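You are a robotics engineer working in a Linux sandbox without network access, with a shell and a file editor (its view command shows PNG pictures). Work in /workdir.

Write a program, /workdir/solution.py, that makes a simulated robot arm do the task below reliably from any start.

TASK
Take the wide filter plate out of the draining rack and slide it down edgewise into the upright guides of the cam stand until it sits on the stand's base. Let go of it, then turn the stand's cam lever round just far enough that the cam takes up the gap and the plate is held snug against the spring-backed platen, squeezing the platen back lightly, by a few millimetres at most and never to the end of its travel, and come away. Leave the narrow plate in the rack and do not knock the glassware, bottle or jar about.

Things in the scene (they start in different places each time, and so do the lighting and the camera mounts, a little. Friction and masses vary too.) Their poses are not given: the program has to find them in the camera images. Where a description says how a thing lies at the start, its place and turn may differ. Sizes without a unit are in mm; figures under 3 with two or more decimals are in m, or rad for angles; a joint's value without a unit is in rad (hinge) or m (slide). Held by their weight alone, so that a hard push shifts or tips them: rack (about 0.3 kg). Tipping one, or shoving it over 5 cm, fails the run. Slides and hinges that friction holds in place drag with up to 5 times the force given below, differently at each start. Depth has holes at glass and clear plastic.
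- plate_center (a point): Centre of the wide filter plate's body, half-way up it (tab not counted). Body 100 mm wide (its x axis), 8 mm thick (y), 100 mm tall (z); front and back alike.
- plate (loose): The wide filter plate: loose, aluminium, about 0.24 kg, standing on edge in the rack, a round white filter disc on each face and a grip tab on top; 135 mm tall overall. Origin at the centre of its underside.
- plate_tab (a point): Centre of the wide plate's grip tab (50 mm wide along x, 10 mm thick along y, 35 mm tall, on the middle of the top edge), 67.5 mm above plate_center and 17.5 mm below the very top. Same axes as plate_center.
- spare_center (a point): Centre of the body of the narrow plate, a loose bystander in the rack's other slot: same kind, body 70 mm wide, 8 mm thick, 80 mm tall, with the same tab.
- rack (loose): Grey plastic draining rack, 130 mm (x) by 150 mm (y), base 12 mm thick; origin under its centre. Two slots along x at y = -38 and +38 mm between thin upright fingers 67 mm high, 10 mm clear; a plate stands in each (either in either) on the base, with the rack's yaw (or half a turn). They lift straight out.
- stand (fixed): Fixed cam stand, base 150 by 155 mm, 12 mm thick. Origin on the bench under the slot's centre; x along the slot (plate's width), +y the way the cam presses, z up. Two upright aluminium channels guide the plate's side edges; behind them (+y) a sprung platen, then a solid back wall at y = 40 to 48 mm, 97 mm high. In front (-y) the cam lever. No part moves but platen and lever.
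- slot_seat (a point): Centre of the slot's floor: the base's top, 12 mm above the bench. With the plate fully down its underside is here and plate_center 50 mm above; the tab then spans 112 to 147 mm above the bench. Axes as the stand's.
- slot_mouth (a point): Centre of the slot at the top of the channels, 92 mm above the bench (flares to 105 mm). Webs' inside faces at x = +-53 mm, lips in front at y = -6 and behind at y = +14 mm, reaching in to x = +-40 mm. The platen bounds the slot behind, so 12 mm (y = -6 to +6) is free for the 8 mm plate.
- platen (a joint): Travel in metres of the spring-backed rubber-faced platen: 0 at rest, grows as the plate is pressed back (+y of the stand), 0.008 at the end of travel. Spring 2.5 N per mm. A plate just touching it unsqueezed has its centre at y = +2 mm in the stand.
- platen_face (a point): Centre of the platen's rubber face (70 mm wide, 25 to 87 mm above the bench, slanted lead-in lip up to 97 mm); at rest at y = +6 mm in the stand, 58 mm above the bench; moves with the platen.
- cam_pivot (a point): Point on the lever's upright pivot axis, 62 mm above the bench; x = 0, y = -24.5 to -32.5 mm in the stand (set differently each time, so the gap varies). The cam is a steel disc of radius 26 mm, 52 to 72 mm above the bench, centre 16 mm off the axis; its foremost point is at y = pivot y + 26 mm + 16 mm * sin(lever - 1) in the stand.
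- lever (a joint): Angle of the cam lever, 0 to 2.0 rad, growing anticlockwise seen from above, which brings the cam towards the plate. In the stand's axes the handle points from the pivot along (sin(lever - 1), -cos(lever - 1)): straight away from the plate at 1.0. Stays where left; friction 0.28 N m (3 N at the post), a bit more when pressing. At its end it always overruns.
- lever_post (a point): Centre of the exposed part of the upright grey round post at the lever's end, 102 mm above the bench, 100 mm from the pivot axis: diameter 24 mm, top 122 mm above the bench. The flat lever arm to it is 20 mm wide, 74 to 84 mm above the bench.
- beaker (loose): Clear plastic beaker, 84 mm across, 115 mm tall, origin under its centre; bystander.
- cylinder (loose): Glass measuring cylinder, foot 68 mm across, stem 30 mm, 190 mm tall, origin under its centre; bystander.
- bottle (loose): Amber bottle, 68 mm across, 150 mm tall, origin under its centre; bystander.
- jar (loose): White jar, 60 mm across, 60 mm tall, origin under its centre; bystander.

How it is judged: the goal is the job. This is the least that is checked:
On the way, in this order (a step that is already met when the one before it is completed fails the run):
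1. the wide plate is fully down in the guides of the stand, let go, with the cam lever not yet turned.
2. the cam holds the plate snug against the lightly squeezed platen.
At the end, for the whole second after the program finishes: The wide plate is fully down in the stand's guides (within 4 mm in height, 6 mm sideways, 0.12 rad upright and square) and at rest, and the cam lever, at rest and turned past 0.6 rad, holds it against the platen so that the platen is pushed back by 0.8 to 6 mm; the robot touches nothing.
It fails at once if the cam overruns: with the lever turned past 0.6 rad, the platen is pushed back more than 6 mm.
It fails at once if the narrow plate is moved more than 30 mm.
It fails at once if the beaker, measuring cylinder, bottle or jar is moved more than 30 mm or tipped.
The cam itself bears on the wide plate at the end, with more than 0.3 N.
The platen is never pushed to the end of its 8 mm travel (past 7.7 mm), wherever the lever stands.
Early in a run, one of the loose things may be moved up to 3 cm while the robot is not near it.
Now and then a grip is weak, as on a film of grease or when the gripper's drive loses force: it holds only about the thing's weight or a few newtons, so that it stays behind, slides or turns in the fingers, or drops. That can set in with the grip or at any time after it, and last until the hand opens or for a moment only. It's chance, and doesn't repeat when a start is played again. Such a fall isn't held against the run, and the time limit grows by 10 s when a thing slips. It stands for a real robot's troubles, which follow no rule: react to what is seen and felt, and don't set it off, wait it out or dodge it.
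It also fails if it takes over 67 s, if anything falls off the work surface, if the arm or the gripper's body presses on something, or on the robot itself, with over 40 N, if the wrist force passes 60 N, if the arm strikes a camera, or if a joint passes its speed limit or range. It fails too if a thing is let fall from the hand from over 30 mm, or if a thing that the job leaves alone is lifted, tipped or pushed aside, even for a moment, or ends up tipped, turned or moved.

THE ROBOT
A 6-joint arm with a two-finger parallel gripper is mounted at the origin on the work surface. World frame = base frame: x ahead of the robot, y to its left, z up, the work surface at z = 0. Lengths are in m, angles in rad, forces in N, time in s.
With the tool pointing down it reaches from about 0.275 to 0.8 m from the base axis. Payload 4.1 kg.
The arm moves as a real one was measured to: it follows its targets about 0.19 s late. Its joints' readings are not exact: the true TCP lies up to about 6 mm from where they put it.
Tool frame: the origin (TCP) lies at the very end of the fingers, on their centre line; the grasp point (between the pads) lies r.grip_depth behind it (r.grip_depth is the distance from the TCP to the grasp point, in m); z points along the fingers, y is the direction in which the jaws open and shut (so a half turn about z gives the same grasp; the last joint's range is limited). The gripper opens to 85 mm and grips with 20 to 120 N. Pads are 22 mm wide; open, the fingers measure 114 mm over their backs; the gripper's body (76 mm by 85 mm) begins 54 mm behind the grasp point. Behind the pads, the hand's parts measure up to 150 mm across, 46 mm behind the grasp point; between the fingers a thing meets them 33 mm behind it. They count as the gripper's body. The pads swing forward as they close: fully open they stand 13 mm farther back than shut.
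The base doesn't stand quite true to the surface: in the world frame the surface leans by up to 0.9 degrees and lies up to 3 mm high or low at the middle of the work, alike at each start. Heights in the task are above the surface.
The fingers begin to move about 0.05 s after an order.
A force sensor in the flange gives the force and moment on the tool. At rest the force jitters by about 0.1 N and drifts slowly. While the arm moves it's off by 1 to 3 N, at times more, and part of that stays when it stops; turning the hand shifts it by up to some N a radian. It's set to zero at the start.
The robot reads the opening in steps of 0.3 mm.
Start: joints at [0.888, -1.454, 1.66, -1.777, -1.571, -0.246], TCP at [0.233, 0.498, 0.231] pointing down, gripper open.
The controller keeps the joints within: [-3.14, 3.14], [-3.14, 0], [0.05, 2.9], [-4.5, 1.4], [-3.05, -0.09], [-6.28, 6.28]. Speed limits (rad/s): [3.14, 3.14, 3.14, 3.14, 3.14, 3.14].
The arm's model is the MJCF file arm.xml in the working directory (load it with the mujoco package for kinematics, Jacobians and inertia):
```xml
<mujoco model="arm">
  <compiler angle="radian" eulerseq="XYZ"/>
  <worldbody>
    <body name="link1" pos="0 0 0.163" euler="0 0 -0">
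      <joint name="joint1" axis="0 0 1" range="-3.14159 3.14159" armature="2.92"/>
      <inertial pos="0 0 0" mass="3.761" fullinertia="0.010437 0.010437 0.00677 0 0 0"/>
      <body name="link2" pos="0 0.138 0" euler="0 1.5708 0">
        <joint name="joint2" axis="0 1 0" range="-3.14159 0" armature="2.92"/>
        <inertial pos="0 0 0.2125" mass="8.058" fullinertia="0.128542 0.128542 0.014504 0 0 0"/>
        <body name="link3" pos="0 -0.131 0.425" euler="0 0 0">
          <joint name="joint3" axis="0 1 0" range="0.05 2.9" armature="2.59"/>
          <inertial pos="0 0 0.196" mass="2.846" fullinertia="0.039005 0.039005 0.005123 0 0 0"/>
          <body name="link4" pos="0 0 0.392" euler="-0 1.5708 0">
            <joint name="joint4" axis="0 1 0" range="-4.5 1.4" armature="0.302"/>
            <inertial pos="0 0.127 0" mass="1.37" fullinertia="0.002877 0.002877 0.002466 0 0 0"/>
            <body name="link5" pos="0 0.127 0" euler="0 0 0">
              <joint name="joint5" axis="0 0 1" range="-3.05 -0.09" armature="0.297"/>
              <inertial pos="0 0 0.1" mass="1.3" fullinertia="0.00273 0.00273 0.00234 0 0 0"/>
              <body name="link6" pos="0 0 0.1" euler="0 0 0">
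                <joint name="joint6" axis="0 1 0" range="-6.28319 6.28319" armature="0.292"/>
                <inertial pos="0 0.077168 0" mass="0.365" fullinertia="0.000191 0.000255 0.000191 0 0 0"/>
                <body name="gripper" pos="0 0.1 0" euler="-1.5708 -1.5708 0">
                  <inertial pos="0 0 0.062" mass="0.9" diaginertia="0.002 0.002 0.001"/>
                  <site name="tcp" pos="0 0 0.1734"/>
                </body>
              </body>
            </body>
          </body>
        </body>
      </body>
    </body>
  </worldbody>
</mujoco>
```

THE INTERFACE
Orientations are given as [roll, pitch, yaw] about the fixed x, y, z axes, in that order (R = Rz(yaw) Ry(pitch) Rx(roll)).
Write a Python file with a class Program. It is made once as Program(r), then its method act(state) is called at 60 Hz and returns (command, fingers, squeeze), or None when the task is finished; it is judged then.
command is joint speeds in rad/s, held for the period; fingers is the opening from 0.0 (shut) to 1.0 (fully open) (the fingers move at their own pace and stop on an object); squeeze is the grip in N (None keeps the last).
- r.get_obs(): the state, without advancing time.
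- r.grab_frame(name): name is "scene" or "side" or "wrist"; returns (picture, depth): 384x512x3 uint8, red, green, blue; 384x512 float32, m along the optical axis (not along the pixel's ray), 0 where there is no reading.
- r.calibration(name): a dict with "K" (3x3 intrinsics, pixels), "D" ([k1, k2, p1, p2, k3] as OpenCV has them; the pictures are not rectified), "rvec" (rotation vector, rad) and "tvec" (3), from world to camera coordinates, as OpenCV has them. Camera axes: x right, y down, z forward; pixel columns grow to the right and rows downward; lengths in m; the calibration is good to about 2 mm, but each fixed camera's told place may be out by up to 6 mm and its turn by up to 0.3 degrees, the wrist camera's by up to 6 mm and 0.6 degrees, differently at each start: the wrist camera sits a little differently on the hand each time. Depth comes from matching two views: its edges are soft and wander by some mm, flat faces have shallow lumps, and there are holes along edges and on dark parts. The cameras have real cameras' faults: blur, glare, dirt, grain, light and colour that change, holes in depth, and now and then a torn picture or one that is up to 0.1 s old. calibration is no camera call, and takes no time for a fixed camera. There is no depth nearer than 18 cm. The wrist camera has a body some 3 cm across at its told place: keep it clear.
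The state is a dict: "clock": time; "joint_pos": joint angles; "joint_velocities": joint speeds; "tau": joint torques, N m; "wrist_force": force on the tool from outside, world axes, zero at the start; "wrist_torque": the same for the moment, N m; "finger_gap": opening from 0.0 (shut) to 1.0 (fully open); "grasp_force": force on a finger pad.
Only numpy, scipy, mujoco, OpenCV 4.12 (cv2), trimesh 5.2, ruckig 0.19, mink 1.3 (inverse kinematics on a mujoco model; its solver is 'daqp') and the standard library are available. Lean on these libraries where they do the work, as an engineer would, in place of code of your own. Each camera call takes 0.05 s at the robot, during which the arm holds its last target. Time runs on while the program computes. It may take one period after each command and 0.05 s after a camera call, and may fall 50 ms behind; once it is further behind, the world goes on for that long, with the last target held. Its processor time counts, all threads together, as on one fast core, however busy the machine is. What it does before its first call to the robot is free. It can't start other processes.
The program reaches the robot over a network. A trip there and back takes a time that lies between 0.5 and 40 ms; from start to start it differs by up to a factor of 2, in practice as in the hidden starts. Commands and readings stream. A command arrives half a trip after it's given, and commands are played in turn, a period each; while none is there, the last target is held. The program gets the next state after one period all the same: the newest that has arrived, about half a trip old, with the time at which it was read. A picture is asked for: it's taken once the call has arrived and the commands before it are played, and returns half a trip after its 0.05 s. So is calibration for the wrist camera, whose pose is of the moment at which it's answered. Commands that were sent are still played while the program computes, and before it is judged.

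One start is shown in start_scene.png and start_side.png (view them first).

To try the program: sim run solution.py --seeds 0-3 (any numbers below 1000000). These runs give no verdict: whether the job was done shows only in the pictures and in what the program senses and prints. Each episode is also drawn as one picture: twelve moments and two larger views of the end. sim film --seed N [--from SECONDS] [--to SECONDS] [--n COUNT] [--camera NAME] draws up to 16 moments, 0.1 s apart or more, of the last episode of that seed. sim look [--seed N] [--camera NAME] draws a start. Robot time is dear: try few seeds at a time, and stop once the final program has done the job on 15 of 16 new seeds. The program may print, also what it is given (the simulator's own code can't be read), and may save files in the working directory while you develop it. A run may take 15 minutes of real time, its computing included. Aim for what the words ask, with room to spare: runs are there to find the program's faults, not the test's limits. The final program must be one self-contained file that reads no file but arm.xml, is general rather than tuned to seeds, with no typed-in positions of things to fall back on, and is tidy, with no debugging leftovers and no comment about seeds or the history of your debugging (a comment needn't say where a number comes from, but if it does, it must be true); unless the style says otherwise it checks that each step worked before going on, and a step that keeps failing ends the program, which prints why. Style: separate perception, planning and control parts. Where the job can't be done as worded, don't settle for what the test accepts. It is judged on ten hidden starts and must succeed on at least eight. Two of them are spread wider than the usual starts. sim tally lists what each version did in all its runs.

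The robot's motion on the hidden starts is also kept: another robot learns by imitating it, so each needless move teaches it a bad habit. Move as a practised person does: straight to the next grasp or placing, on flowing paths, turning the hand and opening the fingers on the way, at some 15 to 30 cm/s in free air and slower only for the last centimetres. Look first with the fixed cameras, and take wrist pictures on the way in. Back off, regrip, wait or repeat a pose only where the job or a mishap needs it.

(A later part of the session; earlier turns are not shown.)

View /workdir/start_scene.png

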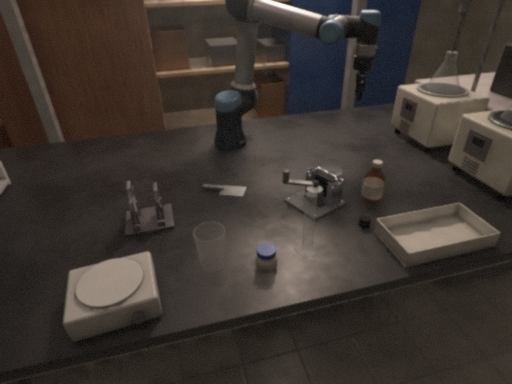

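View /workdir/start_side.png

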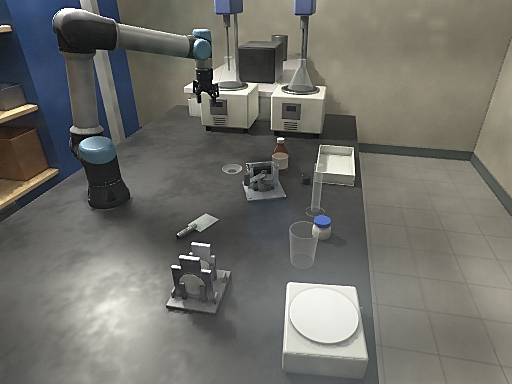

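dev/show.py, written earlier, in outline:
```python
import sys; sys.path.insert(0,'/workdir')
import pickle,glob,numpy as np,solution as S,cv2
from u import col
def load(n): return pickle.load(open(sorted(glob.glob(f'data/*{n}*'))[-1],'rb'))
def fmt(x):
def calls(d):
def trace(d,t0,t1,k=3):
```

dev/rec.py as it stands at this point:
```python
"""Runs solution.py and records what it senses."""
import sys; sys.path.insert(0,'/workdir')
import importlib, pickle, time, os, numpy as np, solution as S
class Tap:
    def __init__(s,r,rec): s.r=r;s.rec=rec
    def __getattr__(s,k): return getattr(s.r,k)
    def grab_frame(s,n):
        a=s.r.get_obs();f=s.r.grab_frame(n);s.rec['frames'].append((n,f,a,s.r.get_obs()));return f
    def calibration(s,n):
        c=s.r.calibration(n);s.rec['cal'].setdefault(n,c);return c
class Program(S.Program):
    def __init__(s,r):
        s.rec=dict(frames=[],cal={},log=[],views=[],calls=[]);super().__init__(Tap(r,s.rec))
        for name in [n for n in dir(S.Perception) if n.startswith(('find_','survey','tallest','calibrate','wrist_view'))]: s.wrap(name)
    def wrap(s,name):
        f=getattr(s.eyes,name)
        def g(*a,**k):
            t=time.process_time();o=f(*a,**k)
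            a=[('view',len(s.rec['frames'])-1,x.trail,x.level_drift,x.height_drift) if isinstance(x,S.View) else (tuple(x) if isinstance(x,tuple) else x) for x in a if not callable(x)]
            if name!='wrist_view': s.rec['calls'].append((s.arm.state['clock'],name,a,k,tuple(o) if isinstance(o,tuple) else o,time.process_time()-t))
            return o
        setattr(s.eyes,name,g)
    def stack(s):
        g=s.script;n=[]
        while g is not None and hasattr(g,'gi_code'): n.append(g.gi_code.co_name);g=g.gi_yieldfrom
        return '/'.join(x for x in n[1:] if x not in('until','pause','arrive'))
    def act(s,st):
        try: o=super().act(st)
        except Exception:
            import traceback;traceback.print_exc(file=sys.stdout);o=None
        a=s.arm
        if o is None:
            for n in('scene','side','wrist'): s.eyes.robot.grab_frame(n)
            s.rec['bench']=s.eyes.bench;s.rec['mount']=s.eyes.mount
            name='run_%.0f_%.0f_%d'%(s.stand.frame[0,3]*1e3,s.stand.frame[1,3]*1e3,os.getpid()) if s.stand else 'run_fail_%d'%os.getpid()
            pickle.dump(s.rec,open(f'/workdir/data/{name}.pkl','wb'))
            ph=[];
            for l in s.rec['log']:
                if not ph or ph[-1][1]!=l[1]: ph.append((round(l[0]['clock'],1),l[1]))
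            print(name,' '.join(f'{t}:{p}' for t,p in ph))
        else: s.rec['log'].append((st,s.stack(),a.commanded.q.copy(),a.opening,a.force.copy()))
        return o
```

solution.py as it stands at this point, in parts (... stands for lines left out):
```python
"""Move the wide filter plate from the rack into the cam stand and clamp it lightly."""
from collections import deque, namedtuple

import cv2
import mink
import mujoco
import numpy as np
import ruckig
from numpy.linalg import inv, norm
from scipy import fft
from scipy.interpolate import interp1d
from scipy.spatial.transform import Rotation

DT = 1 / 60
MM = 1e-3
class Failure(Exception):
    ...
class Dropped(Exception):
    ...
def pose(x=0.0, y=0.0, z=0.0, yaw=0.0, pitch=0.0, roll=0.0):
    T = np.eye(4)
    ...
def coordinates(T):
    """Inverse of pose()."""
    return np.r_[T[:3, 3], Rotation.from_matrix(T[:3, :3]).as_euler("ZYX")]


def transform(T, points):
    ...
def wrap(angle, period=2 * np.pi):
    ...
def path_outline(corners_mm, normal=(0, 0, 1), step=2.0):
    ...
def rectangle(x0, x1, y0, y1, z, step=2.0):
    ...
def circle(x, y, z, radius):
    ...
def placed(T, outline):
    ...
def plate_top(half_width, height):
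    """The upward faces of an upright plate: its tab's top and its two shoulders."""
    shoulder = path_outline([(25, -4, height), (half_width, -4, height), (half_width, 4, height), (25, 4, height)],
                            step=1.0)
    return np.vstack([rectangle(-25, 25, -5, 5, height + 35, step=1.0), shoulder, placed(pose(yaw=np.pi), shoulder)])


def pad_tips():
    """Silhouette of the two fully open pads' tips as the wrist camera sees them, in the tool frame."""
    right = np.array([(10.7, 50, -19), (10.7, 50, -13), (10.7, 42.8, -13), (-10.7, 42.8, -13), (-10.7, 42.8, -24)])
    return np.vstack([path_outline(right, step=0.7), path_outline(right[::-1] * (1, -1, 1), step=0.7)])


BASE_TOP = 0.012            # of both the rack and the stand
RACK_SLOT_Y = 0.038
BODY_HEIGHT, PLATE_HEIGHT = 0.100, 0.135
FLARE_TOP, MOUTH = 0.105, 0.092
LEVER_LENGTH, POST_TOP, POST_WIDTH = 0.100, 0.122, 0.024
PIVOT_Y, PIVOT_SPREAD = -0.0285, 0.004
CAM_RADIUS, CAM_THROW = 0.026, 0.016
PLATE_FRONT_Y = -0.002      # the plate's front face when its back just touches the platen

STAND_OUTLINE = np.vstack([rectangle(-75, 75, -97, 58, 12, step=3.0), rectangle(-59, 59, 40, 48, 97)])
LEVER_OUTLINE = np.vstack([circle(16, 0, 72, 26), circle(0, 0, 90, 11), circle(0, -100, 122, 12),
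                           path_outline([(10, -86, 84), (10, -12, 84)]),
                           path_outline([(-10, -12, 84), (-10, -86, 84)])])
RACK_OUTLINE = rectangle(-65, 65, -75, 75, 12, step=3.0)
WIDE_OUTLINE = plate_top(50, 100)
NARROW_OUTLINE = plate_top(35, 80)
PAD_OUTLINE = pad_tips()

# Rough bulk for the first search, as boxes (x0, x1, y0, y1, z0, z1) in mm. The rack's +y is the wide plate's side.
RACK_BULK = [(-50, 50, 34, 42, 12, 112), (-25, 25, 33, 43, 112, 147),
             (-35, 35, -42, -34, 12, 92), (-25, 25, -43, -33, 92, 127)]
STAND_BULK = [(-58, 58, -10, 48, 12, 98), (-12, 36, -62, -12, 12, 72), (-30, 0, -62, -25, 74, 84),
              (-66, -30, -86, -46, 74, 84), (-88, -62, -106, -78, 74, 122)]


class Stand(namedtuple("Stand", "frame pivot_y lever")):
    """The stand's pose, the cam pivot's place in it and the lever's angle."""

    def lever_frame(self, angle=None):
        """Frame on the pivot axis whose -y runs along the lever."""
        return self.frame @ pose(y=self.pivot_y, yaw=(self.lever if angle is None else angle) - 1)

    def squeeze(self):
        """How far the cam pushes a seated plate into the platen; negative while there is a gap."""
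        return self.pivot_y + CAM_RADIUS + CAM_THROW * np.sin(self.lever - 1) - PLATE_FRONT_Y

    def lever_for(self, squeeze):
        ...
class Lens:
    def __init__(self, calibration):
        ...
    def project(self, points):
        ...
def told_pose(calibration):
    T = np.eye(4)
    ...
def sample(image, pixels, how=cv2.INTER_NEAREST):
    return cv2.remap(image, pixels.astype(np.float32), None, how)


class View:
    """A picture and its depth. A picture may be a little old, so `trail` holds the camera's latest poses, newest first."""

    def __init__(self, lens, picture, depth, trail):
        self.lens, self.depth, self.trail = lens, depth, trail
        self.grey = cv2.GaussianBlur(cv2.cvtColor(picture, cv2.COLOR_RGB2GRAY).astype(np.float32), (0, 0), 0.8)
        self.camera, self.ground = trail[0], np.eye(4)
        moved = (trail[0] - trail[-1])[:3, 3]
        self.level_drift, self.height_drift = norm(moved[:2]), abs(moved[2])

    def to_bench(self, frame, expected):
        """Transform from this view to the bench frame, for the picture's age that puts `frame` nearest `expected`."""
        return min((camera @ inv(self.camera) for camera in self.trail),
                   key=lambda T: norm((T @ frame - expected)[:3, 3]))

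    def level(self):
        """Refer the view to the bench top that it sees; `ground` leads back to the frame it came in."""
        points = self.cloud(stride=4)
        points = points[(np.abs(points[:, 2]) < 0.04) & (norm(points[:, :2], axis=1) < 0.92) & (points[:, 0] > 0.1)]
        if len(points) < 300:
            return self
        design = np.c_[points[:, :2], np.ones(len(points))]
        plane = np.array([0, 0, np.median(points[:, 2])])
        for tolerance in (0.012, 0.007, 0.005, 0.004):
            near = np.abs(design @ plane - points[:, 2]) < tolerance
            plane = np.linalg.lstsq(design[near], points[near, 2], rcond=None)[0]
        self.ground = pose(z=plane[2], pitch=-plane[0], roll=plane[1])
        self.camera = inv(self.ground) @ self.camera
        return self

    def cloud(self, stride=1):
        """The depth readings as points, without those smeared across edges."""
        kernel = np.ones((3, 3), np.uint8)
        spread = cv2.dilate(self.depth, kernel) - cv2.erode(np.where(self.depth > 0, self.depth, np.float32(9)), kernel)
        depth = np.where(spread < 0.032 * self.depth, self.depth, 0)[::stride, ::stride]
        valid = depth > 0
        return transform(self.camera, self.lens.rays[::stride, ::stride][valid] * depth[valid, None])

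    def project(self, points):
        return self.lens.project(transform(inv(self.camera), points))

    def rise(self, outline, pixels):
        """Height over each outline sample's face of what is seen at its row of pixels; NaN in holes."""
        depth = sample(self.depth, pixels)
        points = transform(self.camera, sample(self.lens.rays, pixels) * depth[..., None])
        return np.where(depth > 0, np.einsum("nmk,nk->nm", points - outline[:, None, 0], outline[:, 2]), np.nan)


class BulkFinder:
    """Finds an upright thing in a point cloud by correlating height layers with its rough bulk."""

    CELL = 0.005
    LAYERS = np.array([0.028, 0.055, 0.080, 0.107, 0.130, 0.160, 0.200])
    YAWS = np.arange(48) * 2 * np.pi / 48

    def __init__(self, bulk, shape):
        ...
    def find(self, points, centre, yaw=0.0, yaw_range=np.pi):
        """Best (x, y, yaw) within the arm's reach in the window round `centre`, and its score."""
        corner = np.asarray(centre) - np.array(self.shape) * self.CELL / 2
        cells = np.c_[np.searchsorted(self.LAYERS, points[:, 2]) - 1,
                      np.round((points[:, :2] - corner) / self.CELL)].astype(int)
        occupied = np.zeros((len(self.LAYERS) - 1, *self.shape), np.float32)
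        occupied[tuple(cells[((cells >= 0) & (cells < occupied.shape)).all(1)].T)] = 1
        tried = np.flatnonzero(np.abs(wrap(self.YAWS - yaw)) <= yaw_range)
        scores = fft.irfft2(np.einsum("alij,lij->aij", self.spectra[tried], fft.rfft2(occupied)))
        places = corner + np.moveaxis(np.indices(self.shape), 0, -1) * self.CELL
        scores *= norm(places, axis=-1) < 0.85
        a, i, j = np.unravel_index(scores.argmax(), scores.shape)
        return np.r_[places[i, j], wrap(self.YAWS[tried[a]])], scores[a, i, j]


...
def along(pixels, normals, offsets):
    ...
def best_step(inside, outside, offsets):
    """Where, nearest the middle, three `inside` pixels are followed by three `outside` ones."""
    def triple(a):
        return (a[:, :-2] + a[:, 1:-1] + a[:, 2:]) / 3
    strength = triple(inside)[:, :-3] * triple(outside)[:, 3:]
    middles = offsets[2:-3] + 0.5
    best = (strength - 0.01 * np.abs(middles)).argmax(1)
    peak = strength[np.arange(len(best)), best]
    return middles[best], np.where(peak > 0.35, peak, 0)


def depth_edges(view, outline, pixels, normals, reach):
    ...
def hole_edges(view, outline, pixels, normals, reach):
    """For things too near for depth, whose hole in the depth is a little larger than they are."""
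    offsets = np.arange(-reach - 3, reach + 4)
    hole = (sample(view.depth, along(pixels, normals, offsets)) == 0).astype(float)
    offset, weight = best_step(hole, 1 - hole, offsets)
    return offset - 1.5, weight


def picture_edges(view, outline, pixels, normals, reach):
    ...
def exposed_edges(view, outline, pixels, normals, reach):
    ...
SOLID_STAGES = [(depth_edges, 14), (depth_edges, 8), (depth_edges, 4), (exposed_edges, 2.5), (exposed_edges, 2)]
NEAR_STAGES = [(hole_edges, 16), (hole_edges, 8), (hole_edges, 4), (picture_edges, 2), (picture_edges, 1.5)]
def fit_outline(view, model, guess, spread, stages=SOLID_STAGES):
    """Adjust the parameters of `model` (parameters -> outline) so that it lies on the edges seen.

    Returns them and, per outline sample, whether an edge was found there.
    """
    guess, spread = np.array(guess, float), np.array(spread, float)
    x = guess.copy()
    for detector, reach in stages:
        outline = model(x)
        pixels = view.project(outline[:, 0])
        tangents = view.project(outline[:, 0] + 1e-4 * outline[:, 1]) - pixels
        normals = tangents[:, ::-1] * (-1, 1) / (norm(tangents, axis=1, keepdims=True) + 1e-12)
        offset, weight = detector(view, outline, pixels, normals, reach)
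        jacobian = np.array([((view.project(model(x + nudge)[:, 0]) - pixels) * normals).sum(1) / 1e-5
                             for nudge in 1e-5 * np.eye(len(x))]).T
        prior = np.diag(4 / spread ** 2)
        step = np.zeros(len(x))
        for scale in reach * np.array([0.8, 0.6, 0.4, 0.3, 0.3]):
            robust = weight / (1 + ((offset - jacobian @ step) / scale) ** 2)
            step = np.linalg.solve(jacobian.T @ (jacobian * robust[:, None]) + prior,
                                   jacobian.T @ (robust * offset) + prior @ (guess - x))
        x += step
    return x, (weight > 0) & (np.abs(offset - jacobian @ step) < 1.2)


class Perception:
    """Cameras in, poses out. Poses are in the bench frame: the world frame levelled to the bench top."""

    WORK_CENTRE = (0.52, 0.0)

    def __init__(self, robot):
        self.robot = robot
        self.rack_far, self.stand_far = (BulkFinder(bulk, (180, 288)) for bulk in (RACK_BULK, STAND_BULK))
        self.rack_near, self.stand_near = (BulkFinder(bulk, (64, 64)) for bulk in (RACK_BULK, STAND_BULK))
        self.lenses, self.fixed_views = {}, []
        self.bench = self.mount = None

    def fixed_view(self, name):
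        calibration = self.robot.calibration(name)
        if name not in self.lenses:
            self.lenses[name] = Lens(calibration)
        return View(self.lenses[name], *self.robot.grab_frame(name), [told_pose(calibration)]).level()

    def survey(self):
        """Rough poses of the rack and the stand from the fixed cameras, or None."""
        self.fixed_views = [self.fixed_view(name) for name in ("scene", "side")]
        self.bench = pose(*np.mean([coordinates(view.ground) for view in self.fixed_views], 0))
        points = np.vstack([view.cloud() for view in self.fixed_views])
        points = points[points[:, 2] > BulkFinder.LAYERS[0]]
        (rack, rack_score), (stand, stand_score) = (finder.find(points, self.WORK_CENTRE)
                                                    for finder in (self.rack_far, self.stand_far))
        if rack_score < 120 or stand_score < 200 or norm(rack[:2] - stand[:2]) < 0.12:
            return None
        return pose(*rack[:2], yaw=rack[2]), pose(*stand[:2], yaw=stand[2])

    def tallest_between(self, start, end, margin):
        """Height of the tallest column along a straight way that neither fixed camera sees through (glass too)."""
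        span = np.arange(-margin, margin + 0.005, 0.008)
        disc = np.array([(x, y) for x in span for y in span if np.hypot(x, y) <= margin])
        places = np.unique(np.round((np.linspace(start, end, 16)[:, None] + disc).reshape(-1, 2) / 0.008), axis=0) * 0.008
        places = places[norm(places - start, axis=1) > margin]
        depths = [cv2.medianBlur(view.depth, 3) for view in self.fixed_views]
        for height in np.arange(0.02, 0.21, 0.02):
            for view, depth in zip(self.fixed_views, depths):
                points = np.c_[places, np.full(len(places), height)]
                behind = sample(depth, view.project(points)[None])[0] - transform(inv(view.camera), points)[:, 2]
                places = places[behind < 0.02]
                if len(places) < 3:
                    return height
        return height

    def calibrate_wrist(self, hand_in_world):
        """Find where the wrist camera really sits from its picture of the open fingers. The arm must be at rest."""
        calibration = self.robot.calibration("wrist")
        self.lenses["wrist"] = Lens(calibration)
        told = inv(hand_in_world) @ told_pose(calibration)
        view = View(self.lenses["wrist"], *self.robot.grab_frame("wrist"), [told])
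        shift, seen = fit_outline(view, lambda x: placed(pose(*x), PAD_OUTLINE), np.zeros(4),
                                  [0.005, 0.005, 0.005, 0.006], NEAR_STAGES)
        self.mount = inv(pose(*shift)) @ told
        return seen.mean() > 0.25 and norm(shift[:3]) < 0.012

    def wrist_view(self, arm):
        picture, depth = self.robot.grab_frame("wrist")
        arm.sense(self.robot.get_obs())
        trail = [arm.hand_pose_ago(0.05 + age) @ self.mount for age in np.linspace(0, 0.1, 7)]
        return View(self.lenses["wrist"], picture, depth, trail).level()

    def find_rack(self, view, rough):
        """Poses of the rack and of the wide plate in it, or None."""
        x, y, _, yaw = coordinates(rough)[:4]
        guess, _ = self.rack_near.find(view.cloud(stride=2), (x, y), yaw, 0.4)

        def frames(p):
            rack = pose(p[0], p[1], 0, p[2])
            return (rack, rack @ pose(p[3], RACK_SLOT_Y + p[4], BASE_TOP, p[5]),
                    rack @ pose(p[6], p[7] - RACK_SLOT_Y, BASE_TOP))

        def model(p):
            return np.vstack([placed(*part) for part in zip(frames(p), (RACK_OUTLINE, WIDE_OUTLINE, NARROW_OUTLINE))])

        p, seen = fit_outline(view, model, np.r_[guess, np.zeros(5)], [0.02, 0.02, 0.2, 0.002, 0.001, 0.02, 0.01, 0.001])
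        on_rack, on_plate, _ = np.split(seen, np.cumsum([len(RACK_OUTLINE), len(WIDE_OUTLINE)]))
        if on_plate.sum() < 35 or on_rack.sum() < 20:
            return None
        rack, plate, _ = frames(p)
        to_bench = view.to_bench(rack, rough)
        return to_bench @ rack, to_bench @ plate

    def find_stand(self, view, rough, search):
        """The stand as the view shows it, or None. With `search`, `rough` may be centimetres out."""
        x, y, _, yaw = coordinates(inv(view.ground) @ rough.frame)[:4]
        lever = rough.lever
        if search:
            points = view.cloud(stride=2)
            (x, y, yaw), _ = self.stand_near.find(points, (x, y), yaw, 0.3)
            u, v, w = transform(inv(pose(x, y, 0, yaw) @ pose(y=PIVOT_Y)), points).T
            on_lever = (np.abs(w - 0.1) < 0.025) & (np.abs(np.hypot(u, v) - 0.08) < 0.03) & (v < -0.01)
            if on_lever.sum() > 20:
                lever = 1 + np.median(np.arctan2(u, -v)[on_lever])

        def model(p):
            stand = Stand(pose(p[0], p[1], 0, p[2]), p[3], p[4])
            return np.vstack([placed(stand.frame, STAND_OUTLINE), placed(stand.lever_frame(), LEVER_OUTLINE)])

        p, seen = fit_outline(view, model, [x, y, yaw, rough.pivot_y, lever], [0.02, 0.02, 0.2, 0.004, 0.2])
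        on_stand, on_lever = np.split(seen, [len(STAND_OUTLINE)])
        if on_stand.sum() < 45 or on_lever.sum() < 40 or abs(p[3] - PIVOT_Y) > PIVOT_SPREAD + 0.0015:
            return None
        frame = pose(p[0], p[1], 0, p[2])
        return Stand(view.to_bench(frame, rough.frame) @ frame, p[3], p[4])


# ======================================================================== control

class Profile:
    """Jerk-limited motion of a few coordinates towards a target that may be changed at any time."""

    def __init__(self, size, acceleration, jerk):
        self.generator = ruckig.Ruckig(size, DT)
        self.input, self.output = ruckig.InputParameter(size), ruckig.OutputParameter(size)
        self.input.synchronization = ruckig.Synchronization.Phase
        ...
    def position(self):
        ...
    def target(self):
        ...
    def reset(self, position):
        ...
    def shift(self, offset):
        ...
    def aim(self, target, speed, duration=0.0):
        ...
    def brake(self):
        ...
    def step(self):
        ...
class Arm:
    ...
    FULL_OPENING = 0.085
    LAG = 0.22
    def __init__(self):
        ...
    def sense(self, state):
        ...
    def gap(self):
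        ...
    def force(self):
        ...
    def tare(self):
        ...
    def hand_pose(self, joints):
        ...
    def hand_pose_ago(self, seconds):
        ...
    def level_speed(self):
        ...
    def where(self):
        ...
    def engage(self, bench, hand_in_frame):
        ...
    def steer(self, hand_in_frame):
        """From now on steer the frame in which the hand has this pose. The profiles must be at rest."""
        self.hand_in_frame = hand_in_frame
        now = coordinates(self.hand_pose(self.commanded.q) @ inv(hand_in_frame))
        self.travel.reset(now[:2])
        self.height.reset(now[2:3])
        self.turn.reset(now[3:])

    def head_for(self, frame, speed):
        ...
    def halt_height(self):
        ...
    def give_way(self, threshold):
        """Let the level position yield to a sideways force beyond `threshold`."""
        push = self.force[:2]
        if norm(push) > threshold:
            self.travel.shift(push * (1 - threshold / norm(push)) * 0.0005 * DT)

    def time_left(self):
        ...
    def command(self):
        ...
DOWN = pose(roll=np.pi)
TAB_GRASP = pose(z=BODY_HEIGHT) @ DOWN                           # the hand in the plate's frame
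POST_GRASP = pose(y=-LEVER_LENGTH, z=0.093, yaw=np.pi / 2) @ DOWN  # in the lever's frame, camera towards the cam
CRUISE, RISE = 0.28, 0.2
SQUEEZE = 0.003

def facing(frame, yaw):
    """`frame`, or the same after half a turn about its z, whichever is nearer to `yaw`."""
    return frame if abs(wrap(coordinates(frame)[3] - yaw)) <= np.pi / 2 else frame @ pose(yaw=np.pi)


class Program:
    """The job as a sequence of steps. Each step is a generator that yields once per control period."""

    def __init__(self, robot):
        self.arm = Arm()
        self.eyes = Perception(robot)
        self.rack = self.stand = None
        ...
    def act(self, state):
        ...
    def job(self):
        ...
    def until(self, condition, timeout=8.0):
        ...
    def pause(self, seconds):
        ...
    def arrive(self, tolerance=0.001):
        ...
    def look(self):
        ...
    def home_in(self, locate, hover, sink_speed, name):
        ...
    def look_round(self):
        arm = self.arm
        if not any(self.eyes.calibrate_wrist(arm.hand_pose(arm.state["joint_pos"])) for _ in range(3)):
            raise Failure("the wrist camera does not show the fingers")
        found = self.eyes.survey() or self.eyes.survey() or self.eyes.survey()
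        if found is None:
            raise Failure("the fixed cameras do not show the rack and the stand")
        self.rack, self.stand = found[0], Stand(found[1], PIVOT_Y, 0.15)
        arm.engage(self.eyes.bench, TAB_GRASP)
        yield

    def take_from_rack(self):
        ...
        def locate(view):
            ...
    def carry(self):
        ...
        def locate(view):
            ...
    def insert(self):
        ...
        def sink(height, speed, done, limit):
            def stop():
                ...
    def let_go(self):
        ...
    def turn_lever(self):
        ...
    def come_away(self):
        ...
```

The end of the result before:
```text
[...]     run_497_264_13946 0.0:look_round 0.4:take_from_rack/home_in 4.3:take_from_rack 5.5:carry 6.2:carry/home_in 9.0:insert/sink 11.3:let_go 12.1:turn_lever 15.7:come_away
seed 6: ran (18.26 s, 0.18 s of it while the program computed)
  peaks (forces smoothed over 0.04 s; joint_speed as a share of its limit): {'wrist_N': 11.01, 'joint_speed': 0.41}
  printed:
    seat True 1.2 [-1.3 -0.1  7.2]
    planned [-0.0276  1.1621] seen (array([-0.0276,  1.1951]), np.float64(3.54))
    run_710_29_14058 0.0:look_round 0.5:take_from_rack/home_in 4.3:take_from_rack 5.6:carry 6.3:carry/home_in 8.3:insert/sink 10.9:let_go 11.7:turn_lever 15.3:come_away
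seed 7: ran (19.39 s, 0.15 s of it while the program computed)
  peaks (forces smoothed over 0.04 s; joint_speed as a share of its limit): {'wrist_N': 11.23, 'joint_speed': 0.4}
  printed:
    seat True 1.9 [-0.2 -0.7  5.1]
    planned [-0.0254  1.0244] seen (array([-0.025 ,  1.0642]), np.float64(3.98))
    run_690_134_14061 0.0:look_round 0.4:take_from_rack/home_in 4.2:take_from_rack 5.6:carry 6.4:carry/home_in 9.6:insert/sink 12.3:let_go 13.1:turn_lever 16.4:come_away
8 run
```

```bash
cd /workdir; cat > dev/t4.py <<'E'
from show import *
import os
fs=sorted(glob.glob('data/run_*'),key=os.path.getmtime)[-int(sys.argv[1]):]
W,H=1500,220;img=np.full((H*len(fs),W,3),255,np.uint8)
for k,f in enumerate(fs):
    d=pickle.load(open(f,'rb'));A=S.Arm();A.bench=d['bench']
    C=[c for c in d['calls'] if c[1]=='find_stand' and c[4]]
    if len(C)<3: continue
    srch=[c for c in C if c[3]['search']][-1];fin=C[-1]
    def rel(c): # stand point at mouth, and camera-yaw
        return (c[4][0]@[0,-.028,.09,1])[:3],S.coordinates(c[2][0][2][0]@np.linalg.inv(d['mount']))
    (p0,h0),(p1,h1)=rel(srch),rel(fin)
    R=lambda h:S.pose(yaw=h[3])[:2,:2]@np.diag([1,-1])
    print(f,'mount err',np.linalg.solve(R(h1)-R(h0),(p1-p0)[:2])*1e3,'z',[round(c[4][0][2,3]*1e3,1).item() for c in C],'sink',[round(c[2][0][4]*1e3,1).item() for c in C],'piv',[round(c[4][1]*1e3,1).item() for c in C],'rack z',[(round(c[4][0][2,3]*1e3,1).item(),round(c[2][0][4]*1e3,1).item()) for c in d['calls'] if c[1]=='find_rack' and c[4]])
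    st=S.Stand(*srch[4]);P=np.linalg.inv(st.frame@S.pose(y=st.pivot_y));rows=[]
    for s,ph,q,op,F in d['log']:
        if ph.startswith('turn_lever') and op<.03:
            h=P@A.hand_pose(s['joint_pos']);a=1+np.arctan2(h[0,3],-h[1,3]);Fw=P[:3,:3]@F
            rows.append((a,-(Fw[0]*np.cos(a-1)+Fw[1]*np.sin(a-1)),s['finger_gap']*85))
    rows=np.array(rows);end=rows[-1,0];seen=S.Stand(*fin[4]);off=seen.lever-end
    print('     hand end %.3f seen %.3f gap %.1f'%(end,seen.lever,rows[-1,2]))
    pts=np.c_[(rows[:,0]+off)*1000,k*H+H-10-rows[:,1]*14].astype(np.int32);cv2.polylines(img,[pts],False,(200,0,0),1)
    for n in range(0,15,5): cv2.line(img,(0,k*H+H-10-n*14),(W,k*H+H-10-n*14),(200,200,200))
    for sq,c in((0,(0,0,255)),(-.004,(0,200,0)),(.001,(200,200,200))):
        x=int(st.lever_for(sq)*1000);cv2.line(img,(x,k*H),(x,k*H+H),c)
cv2.imwrite('pics/a.png',img)
E
python dev/t4.py 8
```

View /workdir/pics/a.png

```text
data/run_671_44_11565.pkl mount err [ 2.  -2.4] z [-2.4, 1.1, 1.0, 0.9, 0.5, -3.7] sink [0.0, 4.8, 5.3, 3.4, 11.8, 6.3] piv [-25.5, -24.7, -24.6, -24.6, -24.8, -24.9] rack z [(-3.7, 0.1), (-3.8, 5.1)]
     hand end 0.999 seen 1.019 gap 26.9
data/run_512_11_11569.pkl mount err [ 2.5 -0.5] z [5.1, 5.7, 5.7, 5.3, 4.7] sink [0.1, 4.8, 5.6, 10.6, 6.2] piv [-26.0, -26.4, -26.4, -26.4, -26.5] rack z [(8.6, 0.1), (10.9, 5.3)]
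     hand end 1.089 seen 1.111 gap 27.2
data/run_475_187_11570.pkl mount err [ 2.3 -1.9] z [9.0, 9.0, 8.4, 7.6] sink [0.0, 4.8, 10.7, 5.8] piv [-28.0, -28.1, -28.1, -27.6] rack z [(7.6, 0.1), (7.7, 5.5), (7.4, 4.7)]
     hand end 1.209 seen 1.248 gap 27.2
data/run_655_90_11567.pkl mount err [ 1.9 -1.7] z [4.6, 4.6, 4.6, 4.1, 4.6] sink [0.0, 4.3, 4.0, 11.2, 5.3] piv [-29.0, -28.7, -28.7, -28.8, -28.5] rack z [(5.5, 0.1), (5.3, 4.8)]
     hand end 1.242 seen 1.257 gap 27.2
data/run_497_264_13946.pkl mount err [ 1.9 -0.8] z [1.2, 1.4, 1.0, 1.5, 0.6] sink [0.1, 4.4, 4.6, 11.1, 6.9] piv [-28.4, -29.5, -29.4, -29.3, -29.4] rack z [(2.3, 0.1), (2.8, 5.3), (2.9, 6.3)]
     hand end 1.288 seen 1.302 gap 27.2
data/run_678_19_13835.pkl mount err [ 1.9 -1.7] z [1.0, 1.2, 1.4, -0.0] sink [0.0, 5.1, 11.3, 6.8] piv [-28.9, -29.1, -29.4, -29.3] rack z [(1.4, 0.1), (1.8, 5.9)]
     hand end 1.278 seen 1.293 gap 27.2
data/run_710_29_14058.pkl mount err [ 2.1 -1.6] z [0.1, 0.2, 0.2, -0.3] sink [0.0, 5.1, 11.5, 6.1] piv [-27.1, -27.7, -27.5, -27.6] rack z [(-0.1, 0.0), (-0.2, 5.2), (0.3, 5.1)]
     hand end 1.175 seen 1.195 gap 26.9
data/run_690_134_14061.pkl mount err [ 1.6 -1.2] z [3.2, 3.7, 3.7, 3.3, 1.9] sink [0.0, 5.2, 5.4, 11.0, 6.0] piv [-24.2, -25.2, -25.2, -25.6, -25.0] rack z [(2.4, 0.1), (3.5, 4.6)]
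     hand end 1.033 seen 1.064 gap 27.2
```

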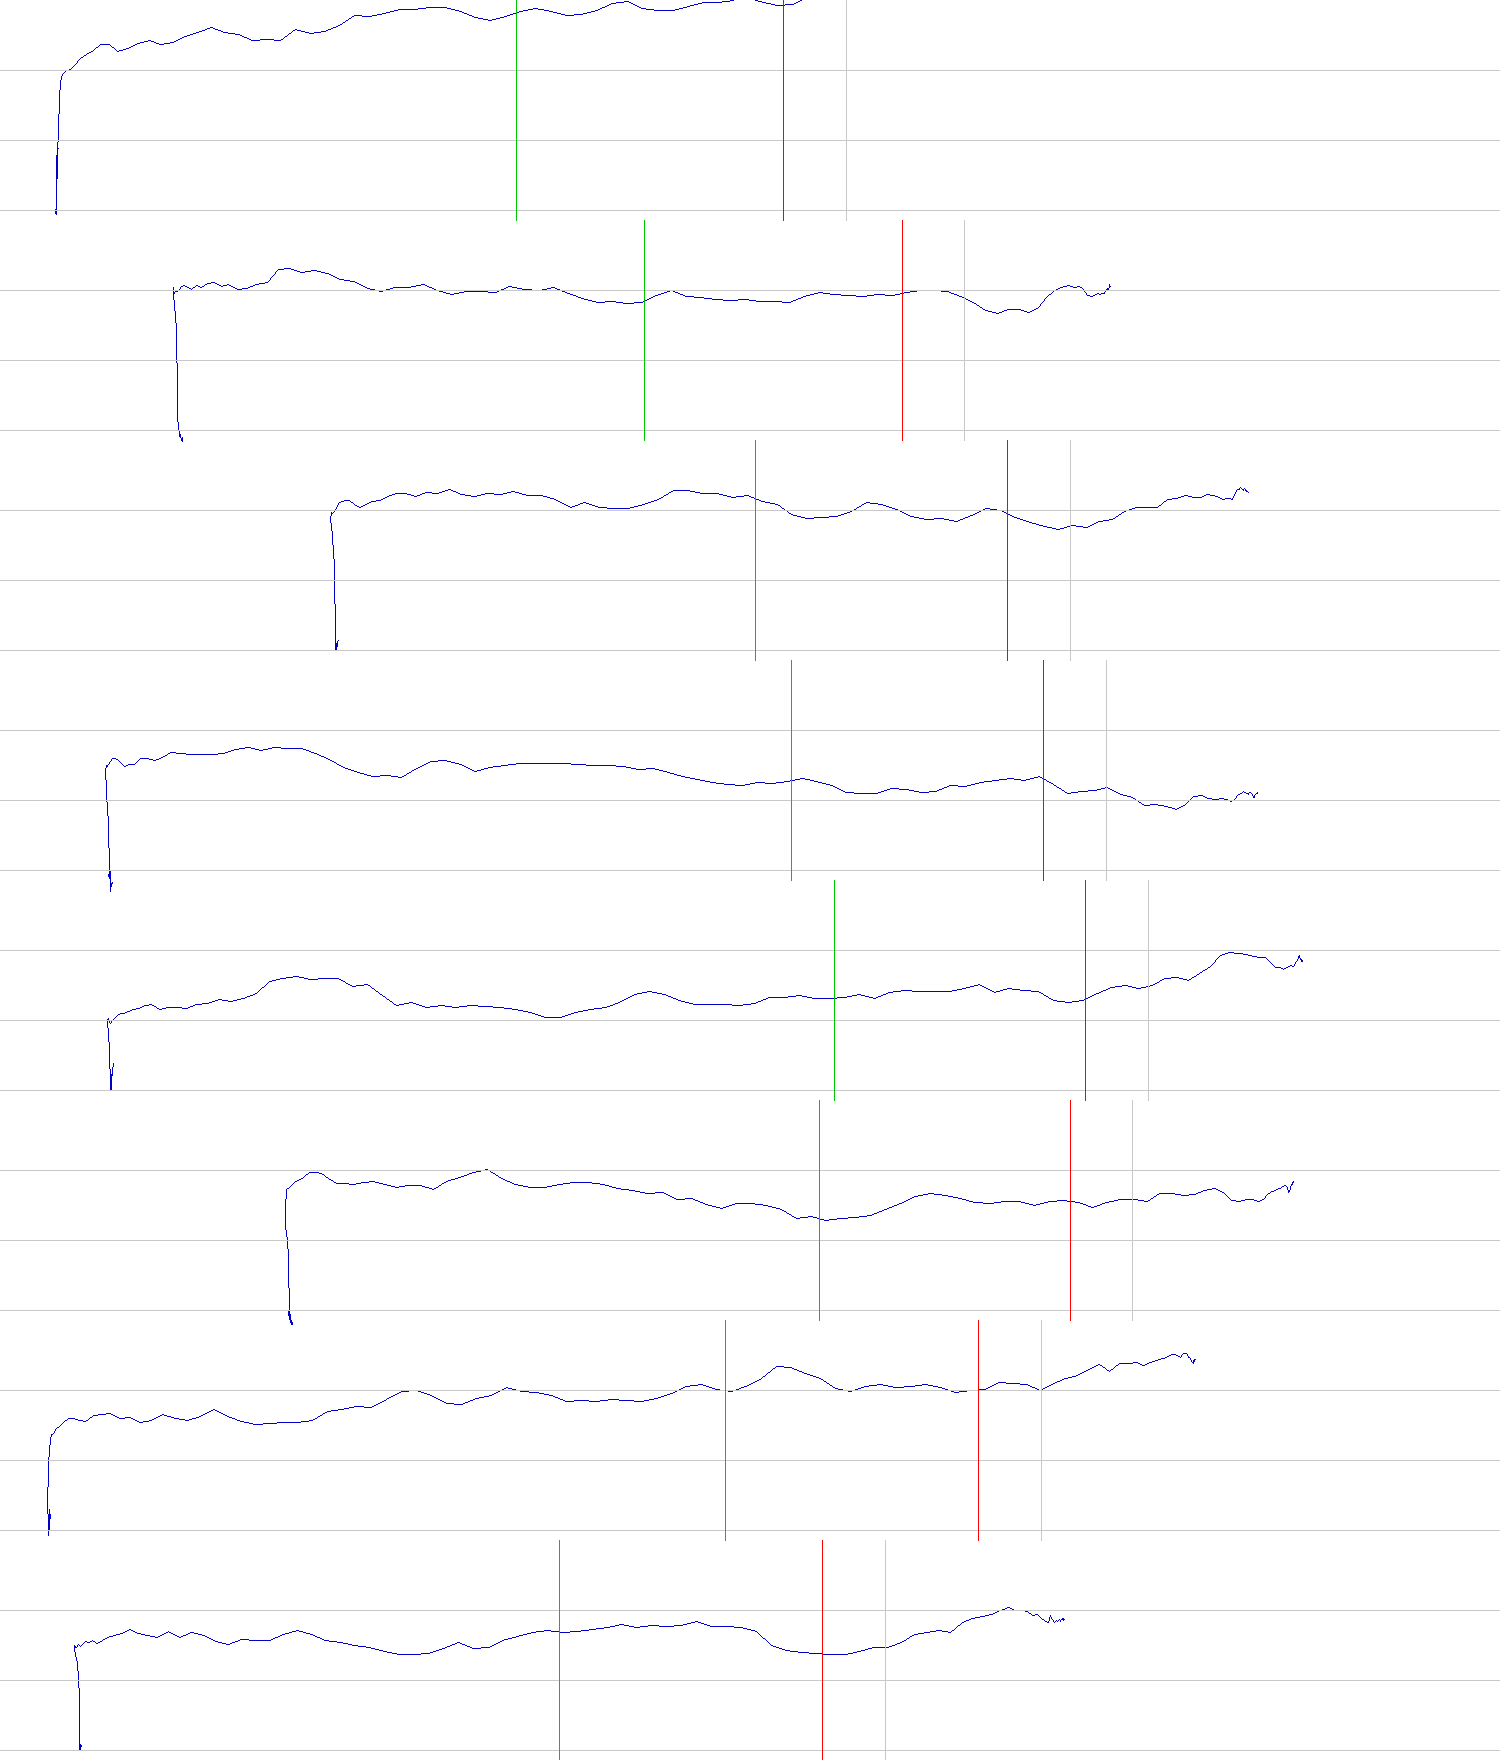

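```bash
cd /workdir; cp solution.py dev/v2_solution.py; cat > solution.py <<'E'
"""Move the wide filter plate from the rack into the cam stand and clamp it lightly.

Perception  finds things roughly with the fixed cameras, then exactly by fitting their outlines to wrist pictures.
Control     moves the hand along overlapping jerk-limited profiles and reads the force sensor.
Planning    chooses grasps and runs the steps of the job, checking each and recovering from slips.

Poses are 4x4 matrices in the bench frame: the world frame levelled to the bench top.
"""
from collections import deque, namedtuple
from itertools import product

import cv2
import mink
import mujoco
import numpy as np
import ruckig
from numpy.linalg import inv, norm
from scipy import fft
from scipy.interpolate import interp1d
from scipy.spatial.transform import Rotation

DT = 1 / 60
MM = 1e-3


class Failure(Exception):
    """A step keeps failing: the program ends."""


class Mishap(Exception):
    """The plate is not where it should be and has to be looked for."""


# ======================================================================== geometry

def pose(x=0.0, y=0.0, z=0.0, yaw=0.0, pitch=0.0, roll=0.0):
    T = np.eye(4)
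    T[:3, :3] = Rotation.from_euler("ZYX", [yaw, pitch, roll]).as_matrix()
    T[:3, 3] = x, y, z
    return T


def coordinates(T):
    """Inverse of pose()."""
    return np.r_[T[:3, 3], Rotation.from_matrix(T[:3, :3]).as_euler("ZYX")]


def transform(T, points):
    return points @ T[:3, :3].T + T[:3, 3]


def wrap(angle):
    return (angle + np.pi) % (2 * np.pi) - np.pi


def apart(a, b):
    """Level distance between two poses."""
    return norm((a - b)[:2, 3])


def distance_to_boxes(points, boxes_mm):
    """Distance of each point from the nearest of the boxes (x0, x1, y0, y1, z0, z1); 0 inside one."""
    return np.min([norm(np.maximum(np.maximum(box[::2] - points, points - box[1::2]), 0), axis=-1)
                   for box in np.array(boxes_mm) * MM], axis=0)


DOWN = pose(roll=np.pi)     # a hand that points down; its yaw is the side on which the wrist camera sits


# ======================================================================== shapes of the things
# An outline is an array [sample, (point, tangent, face normal), xyz] along the rim of a face,
# running anticlockwise as seen from outside.

def path_outline(corners_mm, step=2.0):
    samples = []
    for a, b in zip(np.array(corners_mm[:-1], float), np.array(corners_mm[1:], float)):
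        n = max(1, round(norm(b - a) / step))
        samples += [[(a + (b - a) * (i + 0.5) / n) * MM, (b - a) / norm(b - a), (0, 0, 1)] for i in range(n)]
    return np.array(samples)


def polygon(corners_mm, z, step=2.0):
    return path_outline([(x, y, z) for x, y in [*corners_mm, corners_mm[0]]], step)


def rectangle(x0, x1, y0, y1, z, step=2.0):
    return polygon([(x0, y0), (x1, y0), (x1, y1), (x0, y1)], z, step)


def circle(x, y, z, radius):
    turn = np.linspace(0, 2 * np.pi, round(np.pi * radius), endpoint=False)
    return polygon(np.c_[x + radius * np.cos(turn), y + radius * np.sin(turn)], z)


def placed(T, outline):
    moved = outline @ T[:3, :3].T
    moved[:, 0] += T[:3, 3]
    return moved


def plate_top(half_width, height):
    """The upward faces of an upright plate: its tab's top and its two shoulders."""
    shoulder = path_outline([(25, -4, height), (half_width, -4, height), (half_width, 4, height), (25, 4, height)], 1.0)
    return np.vstack([rectangle(-25, 25, -5, 5, height + 35, 1.0), shoulder, placed(pose(yaw=np.pi), shoulder)])


def pad_tips():
    """Silhouette of the two fully open pads' tips as the wrist camera sees them, in the tool frame."""
    pad = np.array([(10.7, 50, -19), (10.7, 50, -13), (10.7, 42.8, -13), (-10.7, 42.8, -13), (-10.7, 42.8, -24)])
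    return np.vstack([path_outline(pad, 0.7), path_outline(pad[::-1] * (1, -1, 1), 0.7)])


BASE_TOP = 0.012            # of both the rack and the stand
RACK_SLOT_Y = 0.038
BODY_HEIGHT, TAB_WIDTH, TAB_THICKNESS = 0.100, 0.050, 0.010
NARROW_TOP = 0.127
FLARE_TOP, MOUTH = 0.105, 0.092
LEVER_LENGTH, POST_WIDTH = 0.100, 0.024
PIVOT_Y, PIVOT_SPREAD = -0.0285, 0.004
CAM_RADIUS, CAM_THROW = 0.026, 0.016
TOUCH_Y, PLATE_THICKNESS = 0.002, 0.008     # TOUCH_Y: the centre of a plate that just touches the platen

STAND_OUTLINE = np.vstack([rectangle(-75, 75, -97, 58, 12, 3.0), rectangle(-59, 59, 40, 48, 97)])
LEVER_OUTLINE = np.vstack([circle(16, 0, 72, 26), circle(0, 0, 90, 11), circle(0, -100, 122, 12),
                           path_outline([(10, -86, 84), (10, -12, 84)]),
                           path_outline([(-10, -12, 84), (-10, -86, 84)])])
RACK_OUTLINE = rectangle(-65, 65, -75, 75, 12, 3.0)
WIDE_OUTLINE = plate_top(50, 100)
NARROW_OUTLINE = plate_top(35, 80)
FACE_OUTLINE = polygon([(-50, 0), (50, 0), (50, 100), (25, 100), (25, 135), (-25, 135), (-25, 100), (-50, 100)], 0)
PLATE_IN_FACE = pose(z=-PLATE_THICKNESS / 2, roll=-np.pi / 2)
PAD_OUTLINE = pad_tips()

# Rough bulk, as boxes in mm. The rack's +y is taken to be the wide plate's side.
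PLATE_BULK = [(-50, 50, -4, 4, 0, 100), (-25, 25, -5, 5, 100, 135)]
FACE_BULK = [(-40, 40, 10, 90, 30, 50), (-15, 15, 90, 125, 30, 50)]
RACK_BULK = [(-50, 50, 34, 42, 12, 112), (-25, 25, 33, 43, 112, 147),
             (-35, 35, -42, -34, 12, 92), (-25, 25, -43, -33, 92, 127)]
STAND_BULK = [(-58, 58, -10, 48, 12, 98), (-12, 36, -62, -12, 12, 72), (-30, 0, -62, -25, 74, 84),
              (-66, -30, -86, -46, 74, 84), (-88, -62, -106, -78, 74, 122)]
HAND_BULK = [(-20, 20, -75, 75, -110, -58), (-38, 38, -43, 43, -175, -73), (52, 96, -10, 34, -165, -121),
             (-50, 50, -50, 50, -320, -175)]


class Stand(namedtuple("Stand", "frame pivot_y lever")):
    """The stand's pose, the cam pivot's place in it and the lever's angle."""

    def seat(self):
        """Pose of a plate fully down in the middle of the slot."""
        return self.frame @ pose(z=BASE_TOP)

    def lever_frame(self):
        """Frame on the pivot axis whose -y runs along the lever."""
        return self.frame @ pose(y=self.pivot_y, yaw=self.lever - 1)

    def squeeze(self):
        """How far the cam pushes a seated plate into the platen; negative while there is a gap."""
        return self.pivot_y + CAM_RADIUS + CAM_THROW * np.sin(self.lever - 1) + PLATE_THICKNESS / 2 - TOUCH_Y

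    def lever_for(self, squeeze):
        return 1 + np.arcsin((squeeze - self._replace(lever=1.0).squeeze()) / CAM_THROW)


# ======================================================================== perception

class Lens:
    def __init__(self, calibration):
        self.K, self.D = calibration["K"], calibration["D"]
        pixels = np.dstack(np.meshgrid(np.arange(512.0), np.arange(384.0))).reshape(-1, 1, 2)
        flat = cv2.undistortPointsIter(pixels, self.K, self.D, None, None, (cv2.TERM_CRITERIA_COUNT, 15, 0))
        self.rays = np.dstack([flat.reshape(384, 512, 2), np.ones((384, 512))]).astype(np.float32)

    def project(self, points):
        """As cv2.projectPoints, without the cost of its Jacobian."""
        k1, k2, p1, p2, k3 = self.D
        x, y = (points[:, :2] / np.maximum(points[:, 2:], 1e-3)).T
        r2 = x * x + y * y
        radial = 1 + r2 * (k1 + r2 * (k2 + r2 * k3))
        bent = np.c_[x * radial + 2 * p1 * x * y + p2 * (r2 + 2 * x * x),
                     y * radial + 2 * p2 * x * y + p1 * (r2 + 2 * y * y)]
        return bent * self.K.diagonal()[:2] + self.K[:2, 2]


def told_pose(calibration):
    T = np.eye(4)
    T[:3, :3], T[:3, 3] = Rotation.from_rotvec(calibration["rvec"]).as_matrix(), calibration["tvec"]
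    return inv(T)


def sample(image, pixels, how=cv2.INTER_NEAREST):
    return cv2.remap(image, pixels.astype(np.float32), None, how)


class View:
    """A picture and its depth. As it may be a little old, `trail` holds the camera's latest poses, newest first."""

    def __init__(self, lens, picture, depth, trail):
        self.lens, self.depth, self.trail = lens, depth, trail
        self.grey = cv2.GaussianBlur(cv2.cvtColor(picture, cv2.COLOR_RGB2GRAY).astype(np.float32), (0, 0), 0.8)
        self.camera, self.ground = trail[0], np.eye(4)
        moved = (trail[0] - trail[-1])[:3, 3]
        self.level_drift, self.height_drift = norm(moved[:2]), abs(moved[2])

    def level(self):
        """Refer the view to the bench top that it sees; `ground` leads back to the frame it came in."""
        points = self.cloud(stride=4)
        points = points[(np.abs(points[:, 2]) < 0.04) & (norm(points[:, :2], axis=1) < 0.92) & (points[:, 0] > 0.1)]
        if len(points) < 300:
            return self
        design = np.c_[points[:, :2], np.ones(len(points))]
        plane = np.array([0, 0, np.median(points[:, 2])])
        for tolerance in (0.012, 0.007, 0.005, 0.004):
            near = np.abs(design @ plane - points[:, 2]) < tolerance
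            plane = np.linalg.lstsq(design[near], points[near, 2], rcond=None)[0]
        self.ground = pose(z=plane[2], pitch=-plane[0], roll=plane[1])
        self.camera = inv(self.ground) @ self.camera
        return self

    def to_bench(self, frame, expected):
        """Transform from this view to the bench frame, for the picture's age that puts `frame` nearest `expected`."""
        return min((camera @ inv(self.camera) for camera in self.trail),
                   key=lambda T: norm((T @ frame - expected)[:3, 3] * (0.1, 0.1, 1)))

    def cloud(self, stride=1):
        """The depth readings as points, without those smeared across edges."""
        kernel = np.ones((3, 3), np.uint8)
        spread = cv2.dilate(self.depth, kernel) - cv2.erode(np.where(self.depth > 0, self.depth, np.float32(9)), kernel)
        depth = np.where(spread < 0.032 * self.depth, self.depth, 0)[::stride, ::stride]
        valid = depth > 0
        return transform(self.camera, self.lens.rays[::stride, ::stride][valid] * depth[valid, None])

    def flat_faces(self):
        """The points of each smooth patch that is raised above the bench."""
        depth = cv2.medianBlur(self.depth, 3)
        points = transform(self.camera, self.lens.rays * depth[..., None])
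        bend = np.abs(cv2.Laplacian(cv2.GaussianBlur(depth, (0, 0), 1.2), -1))
        smooth = (depth > 0) & (points[..., 2] > 0.005) & (bend < 0.0006)
        smooth = cv2.morphologyEx(smooth.astype(np.uint8), cv2.MORPH_OPEN, np.ones((5, 5), np.uint8))
        count, labels, stats, _ = cv2.connectedComponentsWithStats(smooth, connectivity=4)
        return [points[labels == i] for i in range(1, count) if 500 < stats[i, cv2.CC_STAT_AREA] < 14000]

    def project(self, points):
        return self.lens.project(transform(inv(self.camera), points))

    def rise(self, outline, pixels):
        """Height over each outline sample's face of what is seen at its row of pixels; NaN in holes."""
        depth = sample(self.depth, pixels)
        points = transform(self.camera, sample(self.lens.rays, pixels) * depth[..., None])
        return np.where(depth > 0, np.einsum("nmk,nk->nm", points - outline[:, None, 0], outline[:, 2]), np.nan)


class BulkFinder:
    """Finds an upright thing in a point cloud by correlating height layers with its rough bulk."""

    CELL = 0.005
    LAYERS = np.array([0.028, 0.055, 0.080, 0.107, 0.130, 0.160, 0.200])
    YAWS = np.arange(48) * 2 * np.pi / 48

    def __init__(self, bulk, shape):
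        self.shape = shape
        span = np.arange(-28, 29) * self.CELL
        heights, xs, ys = np.meshgrid((self.LAYERS[1:] + self.LAYERS[:-1]) / 2, span, span, indexing="ij")
        spectra = []
        for yaw in self.YAWS:
            distance = distance_to_boxes(transform(pose(yaw=-yaw), np.stack([xs, ys, heights], -1)), bulk)
            weight = np.clip(1.5 - distance / 0.008, -2, 1)
            weight[(weight < 0) & (np.hypot(xs, ys) > 0.1)] = 0
            padded = np.zeros((len(heights), *shape), np.float32)
            padded[:, :len(span), :len(span)] = weight
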